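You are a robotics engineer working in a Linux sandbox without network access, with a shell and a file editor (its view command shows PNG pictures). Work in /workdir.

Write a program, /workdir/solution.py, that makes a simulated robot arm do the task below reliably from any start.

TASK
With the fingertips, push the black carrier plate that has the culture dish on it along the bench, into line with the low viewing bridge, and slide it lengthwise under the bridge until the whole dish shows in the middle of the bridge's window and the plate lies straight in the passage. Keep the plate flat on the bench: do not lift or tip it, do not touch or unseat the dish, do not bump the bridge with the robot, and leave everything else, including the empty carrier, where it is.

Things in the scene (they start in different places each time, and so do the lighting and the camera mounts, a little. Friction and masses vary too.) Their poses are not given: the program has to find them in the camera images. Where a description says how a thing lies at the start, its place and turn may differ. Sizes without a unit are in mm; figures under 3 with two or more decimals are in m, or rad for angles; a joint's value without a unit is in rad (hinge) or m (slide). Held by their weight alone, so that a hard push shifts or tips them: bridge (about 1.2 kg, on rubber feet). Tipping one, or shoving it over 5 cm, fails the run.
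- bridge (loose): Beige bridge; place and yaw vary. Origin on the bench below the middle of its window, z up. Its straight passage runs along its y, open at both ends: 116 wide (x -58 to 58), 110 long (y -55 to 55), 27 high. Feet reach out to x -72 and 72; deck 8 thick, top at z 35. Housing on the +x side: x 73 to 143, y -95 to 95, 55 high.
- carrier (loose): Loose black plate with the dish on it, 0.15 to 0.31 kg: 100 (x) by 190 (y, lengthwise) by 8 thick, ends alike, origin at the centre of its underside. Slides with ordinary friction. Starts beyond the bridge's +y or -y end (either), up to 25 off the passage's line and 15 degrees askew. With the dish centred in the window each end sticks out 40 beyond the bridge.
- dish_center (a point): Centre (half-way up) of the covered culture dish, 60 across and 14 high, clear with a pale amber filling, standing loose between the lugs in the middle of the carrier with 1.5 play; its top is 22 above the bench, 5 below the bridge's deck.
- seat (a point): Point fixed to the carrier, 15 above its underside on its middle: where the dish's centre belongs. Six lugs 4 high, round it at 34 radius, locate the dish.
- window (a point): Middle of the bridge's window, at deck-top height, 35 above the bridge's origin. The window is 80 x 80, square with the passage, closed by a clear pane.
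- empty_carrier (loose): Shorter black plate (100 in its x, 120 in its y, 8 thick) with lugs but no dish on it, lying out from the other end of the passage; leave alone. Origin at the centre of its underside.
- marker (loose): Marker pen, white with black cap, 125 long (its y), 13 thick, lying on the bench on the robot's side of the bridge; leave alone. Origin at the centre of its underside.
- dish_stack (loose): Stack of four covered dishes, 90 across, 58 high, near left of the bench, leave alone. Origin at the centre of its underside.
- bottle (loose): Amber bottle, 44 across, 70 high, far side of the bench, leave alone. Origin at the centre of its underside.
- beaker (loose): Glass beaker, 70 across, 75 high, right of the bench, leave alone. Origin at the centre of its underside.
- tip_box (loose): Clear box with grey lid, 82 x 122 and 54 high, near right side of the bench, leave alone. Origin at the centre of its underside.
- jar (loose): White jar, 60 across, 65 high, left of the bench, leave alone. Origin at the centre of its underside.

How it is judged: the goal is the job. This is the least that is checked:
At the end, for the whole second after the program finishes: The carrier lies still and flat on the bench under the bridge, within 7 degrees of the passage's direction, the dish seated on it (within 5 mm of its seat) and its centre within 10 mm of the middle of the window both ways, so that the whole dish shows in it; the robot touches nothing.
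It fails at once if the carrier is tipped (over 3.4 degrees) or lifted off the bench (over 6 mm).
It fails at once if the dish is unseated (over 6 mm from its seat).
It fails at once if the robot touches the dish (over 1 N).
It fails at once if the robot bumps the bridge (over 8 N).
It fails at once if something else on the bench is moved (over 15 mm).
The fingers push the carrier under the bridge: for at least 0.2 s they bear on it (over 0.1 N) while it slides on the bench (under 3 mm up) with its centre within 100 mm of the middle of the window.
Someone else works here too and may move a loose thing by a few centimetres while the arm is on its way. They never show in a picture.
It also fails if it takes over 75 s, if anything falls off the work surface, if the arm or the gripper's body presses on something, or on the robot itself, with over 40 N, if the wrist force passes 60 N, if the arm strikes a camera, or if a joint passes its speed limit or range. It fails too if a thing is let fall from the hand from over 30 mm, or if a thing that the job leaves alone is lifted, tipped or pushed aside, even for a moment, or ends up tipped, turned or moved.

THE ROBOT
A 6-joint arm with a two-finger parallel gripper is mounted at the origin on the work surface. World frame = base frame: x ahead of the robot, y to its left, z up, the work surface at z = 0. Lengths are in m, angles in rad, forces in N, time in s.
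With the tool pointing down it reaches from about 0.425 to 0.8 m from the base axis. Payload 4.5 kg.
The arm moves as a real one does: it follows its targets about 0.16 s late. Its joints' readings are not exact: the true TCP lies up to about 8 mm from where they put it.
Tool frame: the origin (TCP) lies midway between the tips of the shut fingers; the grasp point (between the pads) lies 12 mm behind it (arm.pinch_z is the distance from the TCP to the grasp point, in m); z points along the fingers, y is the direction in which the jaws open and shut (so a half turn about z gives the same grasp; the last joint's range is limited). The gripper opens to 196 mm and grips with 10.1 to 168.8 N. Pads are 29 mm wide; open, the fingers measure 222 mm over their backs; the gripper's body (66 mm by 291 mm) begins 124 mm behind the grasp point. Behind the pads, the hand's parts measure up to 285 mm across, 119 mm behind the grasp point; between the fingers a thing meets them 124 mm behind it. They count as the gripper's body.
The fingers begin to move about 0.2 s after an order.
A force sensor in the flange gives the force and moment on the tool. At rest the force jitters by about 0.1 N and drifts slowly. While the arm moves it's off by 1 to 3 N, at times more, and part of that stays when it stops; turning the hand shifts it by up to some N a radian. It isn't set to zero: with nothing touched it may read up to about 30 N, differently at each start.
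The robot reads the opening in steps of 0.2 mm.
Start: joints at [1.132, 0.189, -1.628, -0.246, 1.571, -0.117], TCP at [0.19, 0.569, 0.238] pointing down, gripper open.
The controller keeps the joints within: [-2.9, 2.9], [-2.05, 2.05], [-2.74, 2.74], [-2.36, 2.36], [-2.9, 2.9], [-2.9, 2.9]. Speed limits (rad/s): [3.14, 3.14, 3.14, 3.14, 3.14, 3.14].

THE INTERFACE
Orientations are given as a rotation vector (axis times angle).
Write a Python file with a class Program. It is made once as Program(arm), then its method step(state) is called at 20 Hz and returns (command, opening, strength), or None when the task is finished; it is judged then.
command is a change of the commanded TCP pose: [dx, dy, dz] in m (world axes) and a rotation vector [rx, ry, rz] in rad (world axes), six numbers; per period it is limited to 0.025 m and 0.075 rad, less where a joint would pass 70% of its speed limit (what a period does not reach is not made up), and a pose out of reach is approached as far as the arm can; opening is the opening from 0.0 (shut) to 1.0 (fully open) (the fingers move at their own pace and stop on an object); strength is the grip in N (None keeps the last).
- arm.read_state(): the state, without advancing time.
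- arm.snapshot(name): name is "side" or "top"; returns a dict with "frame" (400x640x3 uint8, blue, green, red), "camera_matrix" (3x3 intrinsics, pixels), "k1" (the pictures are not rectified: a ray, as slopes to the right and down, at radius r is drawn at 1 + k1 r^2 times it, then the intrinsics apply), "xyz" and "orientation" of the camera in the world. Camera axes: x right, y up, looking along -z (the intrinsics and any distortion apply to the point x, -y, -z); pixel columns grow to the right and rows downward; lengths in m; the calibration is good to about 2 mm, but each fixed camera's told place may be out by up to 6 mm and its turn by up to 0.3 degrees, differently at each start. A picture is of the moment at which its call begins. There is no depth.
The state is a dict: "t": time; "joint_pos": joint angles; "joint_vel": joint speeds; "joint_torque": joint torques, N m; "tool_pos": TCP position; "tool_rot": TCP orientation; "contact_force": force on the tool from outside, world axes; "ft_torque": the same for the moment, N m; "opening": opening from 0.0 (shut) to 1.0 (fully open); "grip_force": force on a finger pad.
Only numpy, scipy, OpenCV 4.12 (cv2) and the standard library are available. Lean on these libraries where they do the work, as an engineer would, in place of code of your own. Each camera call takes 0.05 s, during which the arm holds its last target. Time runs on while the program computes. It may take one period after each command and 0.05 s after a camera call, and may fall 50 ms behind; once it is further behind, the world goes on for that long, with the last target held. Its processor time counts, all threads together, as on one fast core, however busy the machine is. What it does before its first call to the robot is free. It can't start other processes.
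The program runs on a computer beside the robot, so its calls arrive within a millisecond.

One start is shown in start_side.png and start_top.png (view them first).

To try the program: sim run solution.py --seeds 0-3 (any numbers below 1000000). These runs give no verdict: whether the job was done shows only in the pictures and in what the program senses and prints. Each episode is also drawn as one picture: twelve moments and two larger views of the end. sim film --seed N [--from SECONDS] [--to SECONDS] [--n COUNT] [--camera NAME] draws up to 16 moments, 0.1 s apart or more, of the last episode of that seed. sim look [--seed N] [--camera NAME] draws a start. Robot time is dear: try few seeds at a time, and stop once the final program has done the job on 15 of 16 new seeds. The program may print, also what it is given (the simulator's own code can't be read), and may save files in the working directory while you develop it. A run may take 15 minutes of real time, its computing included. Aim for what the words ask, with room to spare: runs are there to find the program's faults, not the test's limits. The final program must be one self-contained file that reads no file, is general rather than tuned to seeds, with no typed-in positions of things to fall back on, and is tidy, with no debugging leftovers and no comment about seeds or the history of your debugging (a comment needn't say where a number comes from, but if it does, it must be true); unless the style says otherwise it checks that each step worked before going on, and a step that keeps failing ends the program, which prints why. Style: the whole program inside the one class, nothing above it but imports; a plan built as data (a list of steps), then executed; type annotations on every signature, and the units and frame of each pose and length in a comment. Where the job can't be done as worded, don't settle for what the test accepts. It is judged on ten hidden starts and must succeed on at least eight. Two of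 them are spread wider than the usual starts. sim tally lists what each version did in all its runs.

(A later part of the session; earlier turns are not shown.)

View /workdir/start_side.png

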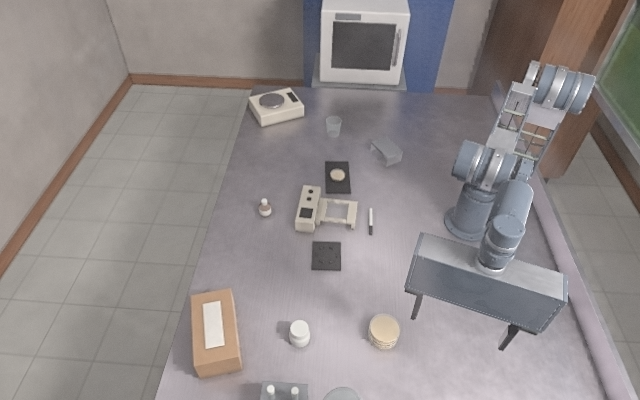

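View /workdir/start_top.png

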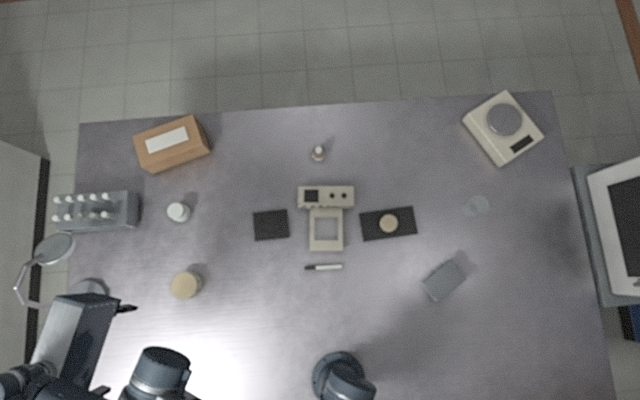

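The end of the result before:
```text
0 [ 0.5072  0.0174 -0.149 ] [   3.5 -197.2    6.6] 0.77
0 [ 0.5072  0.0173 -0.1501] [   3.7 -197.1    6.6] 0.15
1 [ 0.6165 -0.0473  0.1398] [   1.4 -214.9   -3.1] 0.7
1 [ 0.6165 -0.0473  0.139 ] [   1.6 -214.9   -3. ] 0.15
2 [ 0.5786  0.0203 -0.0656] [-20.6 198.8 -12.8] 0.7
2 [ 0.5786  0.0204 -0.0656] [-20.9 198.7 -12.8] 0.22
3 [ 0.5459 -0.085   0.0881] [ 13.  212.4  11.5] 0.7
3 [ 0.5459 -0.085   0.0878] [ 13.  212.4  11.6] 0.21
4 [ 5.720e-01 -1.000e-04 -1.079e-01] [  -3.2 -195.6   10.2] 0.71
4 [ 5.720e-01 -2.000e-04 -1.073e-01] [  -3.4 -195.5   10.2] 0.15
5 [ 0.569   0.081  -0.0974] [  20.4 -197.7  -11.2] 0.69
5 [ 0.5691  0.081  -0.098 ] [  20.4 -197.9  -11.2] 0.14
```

```bash
cd /workdir; sim run dev.py --seeds 5; sim run dev.py --seeds 12
```

```text
seed 5: ran (34.7 s, 0.65 s of it while the program computed)
  peaks (forces smoothed over 0.04 s; joint_speed as a share of its limit): {'wrist_N': 10.78, 'joint_speed': 0.39}
  printed:
    tag 8
    0.1 look b [578.6  20.3  -3.7] c [-20.6 199.  -12.8] ends [-41.6   0.4]
    3.1 look b [578.4  20.4  -3.9] c [-19.5 198.1 -12.5] ends [-40.    1.1]
    10.3 land [0.47  0.226] z -4.3 peak 9.9
       push maxF 3.3
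    14.3 look b [578.4  20.3  -3.9] c [  2.8 211.4   0.3] ends [3.3 2.3]
       cal [-1.  0.] -2.5 True [ 2.5 -0.2]
    18.7 land [0.601 0.362] z -6.6 peak 9.0
       push maxF 2.5
    21.9 look b [578.3  20.5  -4. ] c [  0.5 167.4  -0.2] ends [0.2 0.9]
       cal [0. 1.] 2.4 True [2.6 2.2]
       push maxF 4.9
    27.6 look b [577.9  21.3  -4.2] c [ 0.7 25.2 -0. ] ends [0.6 0.7]
       cal [0. 1.] 0.2 True [2.7 2.3]
       push maxF 1.7
    31.7 look b [578.   21.1  -4. ] c [-0.1  0.9 -0.4] ends [-0.8  0.5]
       cal [0. 1.] 0.9 True [2.7 3.2]
    33.2 look b [578.1  21.   -4.1] c [-0.4  1.2 -0.3] ends [-0.9  0.1]
    Done. Carrier last seen -0.4 mm across and 1.2 mm along the passage from the window's middle, -0.3 degrees askew.
seed 5 drawn, picture: /workdir/pics/film_9_5.png
1 run
seed 12: ran (43.6 s, 0.85 s of it while the program computed)
  peaks (forces smoothed over 0.04 s; joint_speed as a share of its limit): {'wrist_N': 9.61, 'joint_speed': 0.52}
  printed:
    tag 9
    0.1 look b [569.2  81.   -5.6] c [  20.2 -197.8  -11. ] ends [ 2.  38.4]
    3.9 look b [569.5  81.2  -5.7] c [-20.9 198.7 -10.8] ends [-38.7  -3.1]
    11.9 land [ 0.67  -0.129] z -6.3 peak 7.0
       push maxF 1.2
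    15.9 look b [569.3  81.3  -5.6] c [-4.600e+00  2.093e+02  1.000e-01] ends [-4.5 -4.7]
       cal [-1.  0.] 4.7 True [ 4.7 -0.5]
    20.8 land [ 0.633 -0.135] z -5.9 peak 7.6
       push maxF 1.6
    24.3 look b [569.4  81.2  -5.6] c [2.000e-01 2.096e+02 1.000e-01] ends [0.4 0. ]
       cal [-1.  0.] -0.1 True [ 4.6 -0.5]
    27.9 land [ 0.531 -0.258] z -5.3 peak 9.4
       push maxF 2.1
    30.5 look b [569.3  81.2  -5.6] c [  0.2 162.4  -0.2] ends [-0.2  0.5]
       cal [0. 1.] -2.6 True [4.9 2.2]
       push maxF 2.7
    36.4 look b [569.1  80.8  -5.5] c [-0.7 24.1  0. ] ends [-0.6 -0.7]
       cal [0. 1.] -0.9 True [5.  3.1]
       push maxF 2.3
    40.7 look b [569.1  81.3  -5.7] c [0.3 0.6 0.7] ends [ 1.5 -0.9]
       cal [0. 1.] 0.6 True [4.9 2.5]
    42.1 look b [569.1  81.4  -5.8] c [0.1 0.7 0.2] ends [ 0.4 -0.2]
    Done. Carrier last seen 0.1 mm across and 0.7 mm along the passage from the window's middle, 0.2 degrees askew.
seed 12 drawn, picture: /workdir/pics/film_10_12.png
1 run
```

View /workdir/pics/film_10_12.png

```bash
cd /workdir; sim run dev.py --seeds 20-23
```

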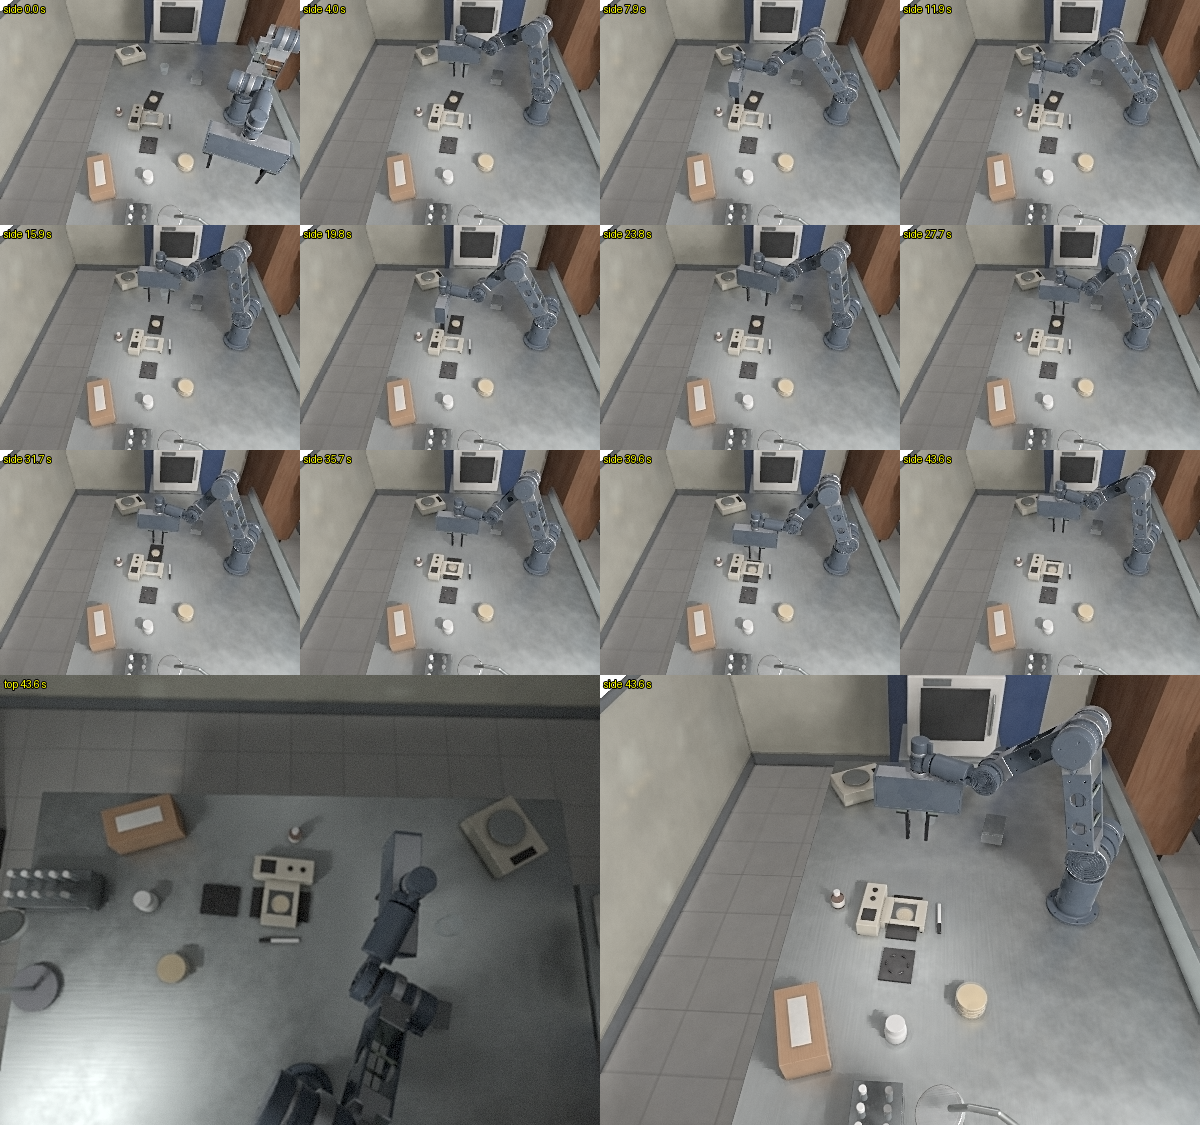

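```text
seed 20: ran (42.82 s, 0.82 s of it while the program computed)
  peaks (forces smoothed over 0.04 s; joint_speed as a share of its limit): {'wrist_N': 12.05, 'joint_speed': 0.38}
  printed:
    tag 10
    0.1 look b [ 6.632e+02 -5.700e+01  6.000e-01] c [ -4.  191.9  13.8] ends [ 18.7 -26.6]
    3.3 look b [663.3 -57.    0.7] c [ -3.9 192.1  13.9] ends [ 18.9 -26.7]
    10.8 land [0.552 0.137] z -5.0 peak 11.3
       push maxF 2.2
    14.5 look b [663.3 -57.    0.8] c [ 10.6 182.7   5.7] ends [20.2  1.1]
       cal [-1.  0.] -1.6 True [1.6 0. ]
    19.9 land [0.761 0.135] z -7.1 peak 6.7
       push maxF 2.5
    23.8 look b [663.3 -57.    0.7] c [  1.  187.9   0.2] ends [1.2 0.7]
       cal [1. 0.] 1.1 True [2.7 0. ]
    27.4 land [0.657 0.262] z -6.6 peak 9.4
       push maxF 2.7
    29.8 look b [663.3 -56.9   0.7] c [ 7.000e-01  1.636e+02 -1.000e-01] ends [0.5 0.9]
       cal [0. 1.] -1.4 True [ 2.8 -1.3]
       push maxF 2.8
    35.4 look b [ 6.629e+02 -5.640e+01  5.000e-01] c [ 2.2 23.5  1.1] ends [3.9 0.4]
       cal [0. 1.] -1.5 True [ 2.8 -2.8]
       push maxF 2.0
    39.9 look b [662.8 -56.9   0.7] c [ 1.3  0.9 -0.1] ends [1.1 1.4]
       cal [0. 1.] 0.9 True [ 2.8 -1.9]
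    41.3 look b [662.9 -57.    0.8] c [ 1.4  0.9 -0.2] ends [1.1 1.8]
    Done. Carrier last seen 1.4 mm across and 0.9 mm along the passage from the window's middle, -0.2 degrees askew.
seed 21: stopped at 5.39 s: the force at the wrist passed 60 N (5.39 s, 0.42 s of it while the program computed)
  peaks (forces smoothed over 0.04 s; joint_speed as a share of its limit): {'wrist_N': 62.13, 'joint_speed': 0.37}
  printed:
    tag 10
    0.1 look b [659.5 -45.2  -7.1] c [  6.4 215.7 -11. ] ends [-11.7  24.6]
    3.2 look b [659.5 -45.2  -7.1] c [  7.  215.9 -11.3] ends [-11.6  25.6]
    Trouble trying to push the carrier into line: the hand met something in its way.
seed 22: ran (43.88 s, 1.08 s of it while the program computed)
  peaks (forces smoothed over 0.04 s; joint_speed as a share of its limit): {'wrist_N': 10.23, 'joint_speed': 0.38}
  printed:
    tag 10
    0.1 look b [668.    8.2   2.3] c [ -2.  215.6  10. ] ends [ 14.5 -18.5]
    3.3 look b [668.    8.3   2.3] c [ -1.9 215.4  10.1] ends [ 14.7 -18.5]
    10.9 land [0.558 0.22 ] z -5.2 peak 9.6
       push maxF 2.3
    14.7 look b [668.2   8.3   2.3] c [  7.7 209.1   4.3] ends [14.8  0.7]
       cal [-1.  0.] -1.3 True [1.3 0.1]
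    20.0 land [0.756 0.221] z -7.1 peak 6.3
       push maxF 2.3
    23.9 look b [668.1   8.4   2.2] c [  1.3 212.6   0.6] ends [2.2 0.3]
       cal [1. 0.] 2.1 True [3.4 0.1]
    27.7 land [0.652 0.352] z -7.0 peak 7.1
       push maxF 2.2
    31.0 look b [668.1   8.4   2.3] c [  1.8 166.    0.2] ends [2.2 1.4]
       cal [0. 1.] 1.0 True [3.3 1.2]
       push maxF 5.1
    36.7 look b [667.6   9.    2. ] c [ 1.2 24.6 -0. ] ends [1.1 1.2]
       cal [0. 1.] -0.4 True [3.3 0.7]
       push maxF 2.6
    40.9 look b [667.7   8.4   2.2] c [-0.1  0.5 -0.3] ends [-0.7  0.4]
       cal [0. 1.] 0.5 True [3.3 1.2]
    42.4 look b [667.7   8.4   2.2] c [-0.   0.8 -0.3] ends [-0.5  0.5]
    Done. Carrier last seen -0.0 mm across and 0.8 mm along the passage from the window's middle, -0.3 degrees askew.
seed 23: ran (35.72 s, 0.67 s of it while the program computed)
  peaks (forces smoothed over 0.04 s; joint_speed as a share of its limit): {'wrist_N': 10.65, 'joint_speed': 0.51}
  printed:
    tag 10
    0.1 look b [639.  -24.4  -6.8] c [  10.9 -206.1   -8.4] ends [-2.9 24.8]
    4.7 look b [638.5 -24.2  -6.9] c [-11.8 206.   -8. ] ends [-25.    1.4]
    12.8 land [ 0.721 -0.242] z -7.1 peak 5.8
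       push maxF 2.2
    16.6 look b [638.5 -24.2  -6.9] c [ -1.5 212.2  -1.7] ends [-4.3  1.3]
       cal [-1.  0.] 4.0 True [ 4.  -0.5]
    20.2 land [ 0.592 -0.365] z -6.4 peak 9.2
       push maxF 2.2
    22.9 look b [638.4 -24.3  -6.9] c [ 4.000e-01  1.704e+02 -1.000e-01] ends [0.2 0.5]
       cal [0. 1.] 5.4 True [ 3.3 -5.8]
       push maxF 3.0
    28.7 look b [638.4 -24.9  -6.7] c [-1.3 23.8 -0.1] ends [-1.5 -1.1]
       cal [0. 1.] -1.2 True [ 3.4 -4.7]
       push maxF 2.1
    32.8 look b [638.3 -24.2  -7. ] c [-0.6  0.9  0.5] ends [ 0.2 -1.3]
       cal [0. 1.] 0.9 True [ 3.3 -5.5]
    34.2 look b [638.5 -24.2  -6.8] c [-0.5  0.7  0.1] ends [-0.3 -0.7]
    Done. Carrier last seen -0.5 mm across and 0.7 mm along the passage from the window's middle, 0.1 degrees askew.
seed 20 drawn, picture: /workdir/pics/film_14_20.png
seed 21 drawn, picture: /workdir/pics/film_14_21.png
seed 22 drawn, picture: /workdir/pics/film_14_22.png
seed 23 drawn, picture: /workdir/pics/film_14_23.png
4 run
```

```bash
cd /workdir; sim film --seed 21 --from 3.0 --to 5.4 --n 12 --camera top; sim film --seed 21 --from 3.9 --to 5.4 --n 16 --camera side; ls data
```

View /workdir/pics/film_14_21.png

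```text
picture: /workdir/pics/part_0_21.png
picture: /workdir/pics/part_1_21.png
m6.pkl
m7.pkl
p0.pkl
p1.pkl
p2.pkl
p3.pkl
p4.pkl
p5.pkl
r10.pkl
r8.pkl
r9.pkl
```

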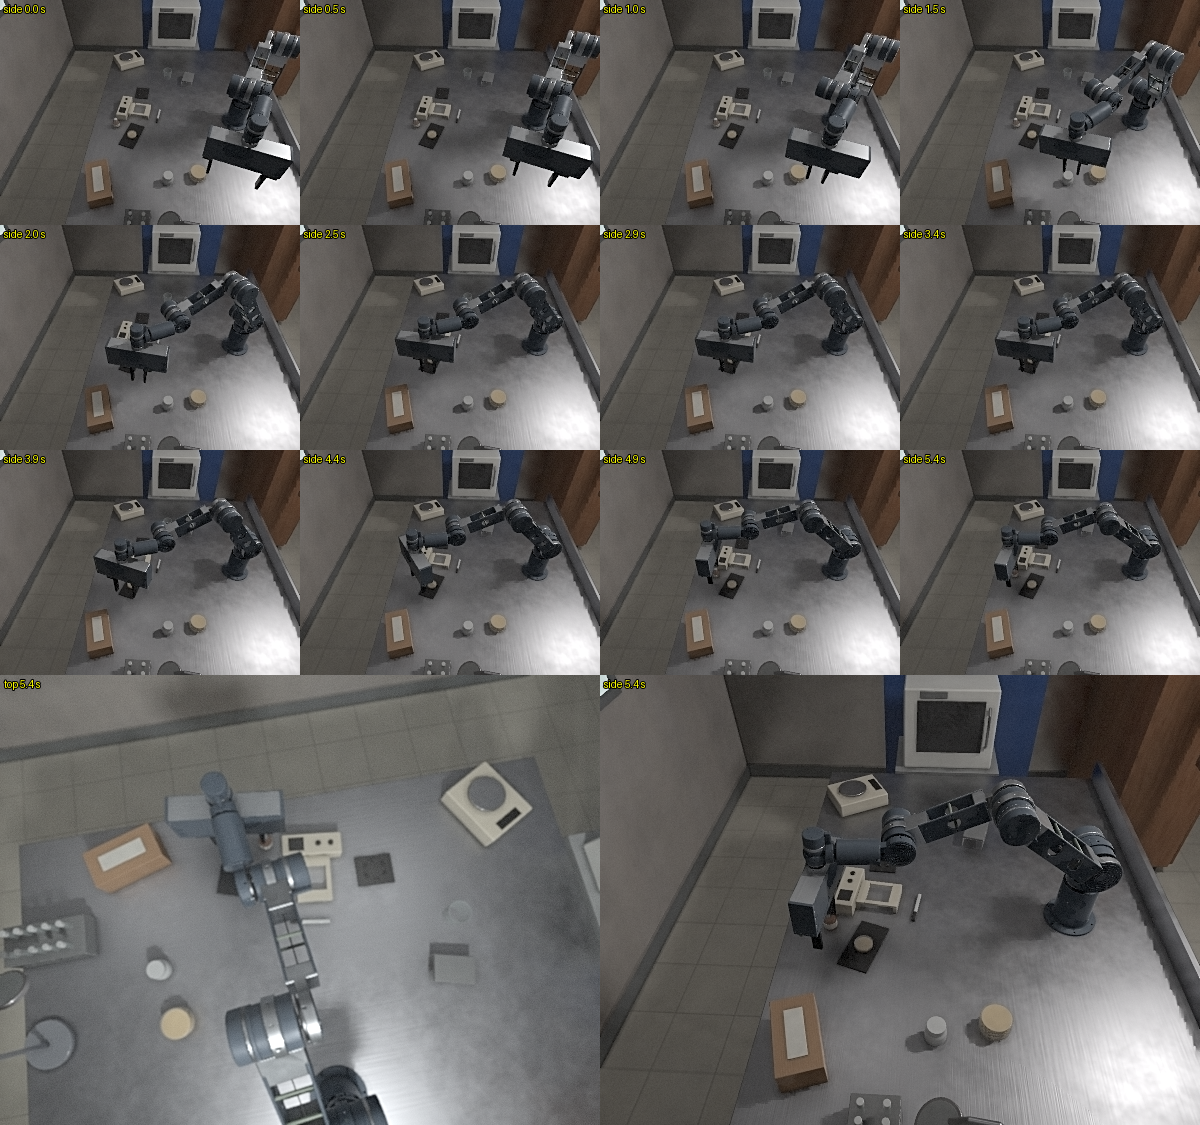

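```bash
cd /workdir; sim look --seed 21 --camera top;  sim look --seed 21 --camera side; python3 -c "
import cv2,numpy as np
a=cv2.imread('pics/look_26.png')[100:260,200:440];b=cv2.imread('pics/look_27.png')[140:300,190:430]
cv2.imwrite('v.png',np.vstack([cv2.resize(x,None,fx=4,fy=4,interpolation=cv2.INTER_CUBIC) for x in(a,b)]))"
```

View /workdir/v.png

```text
picture: /workdir/pics/look_26.png
picture: /workdir/pics/look_27.png
```

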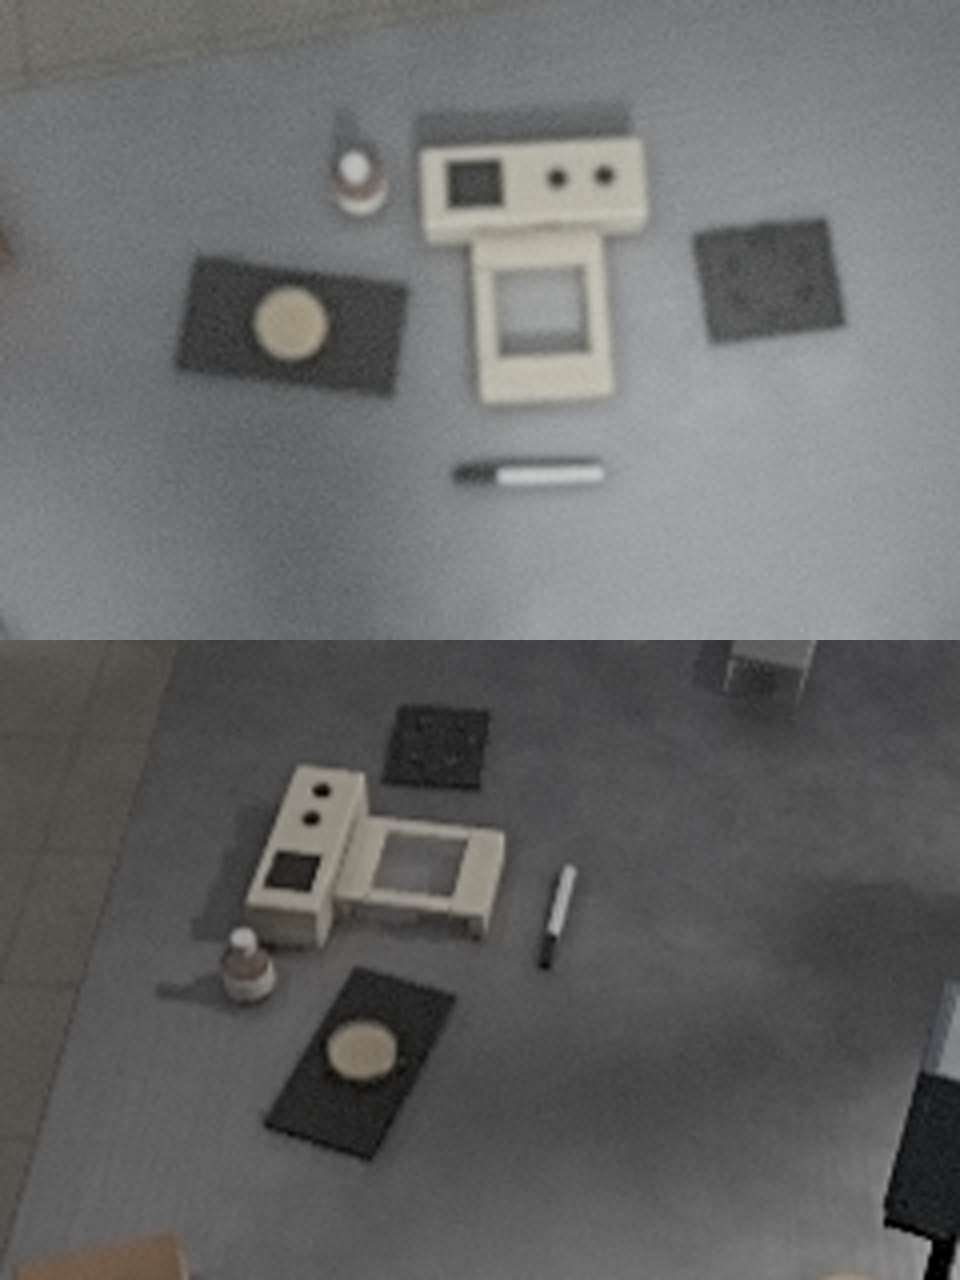

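```bash
cd /workdir; mkdir -p looks; for s in $(seq 100 159); do f=$(sim look --seed $s --camera top | sed 's/picture: //'); mv $f looks/top_$s.png; done; python3 -c "
import cv2,numpy as np
I=[cv2.imread(f'looks/top_{s}.png')[110:330,150:520].copy() for s in range(100,160)]
for i,x in enumerate(I): cv2.putText(x,str(100+i),(3,14),0,.5,(0,255,255))
for k in(0,1): cv2.imwrite(f'v{k}.png',np.vstack([np.hstack(I[i:i+5]) for i in range(30*k,30*k+30,5)]))"
```

View /workdir/v0.png

View /workdir/v1.png

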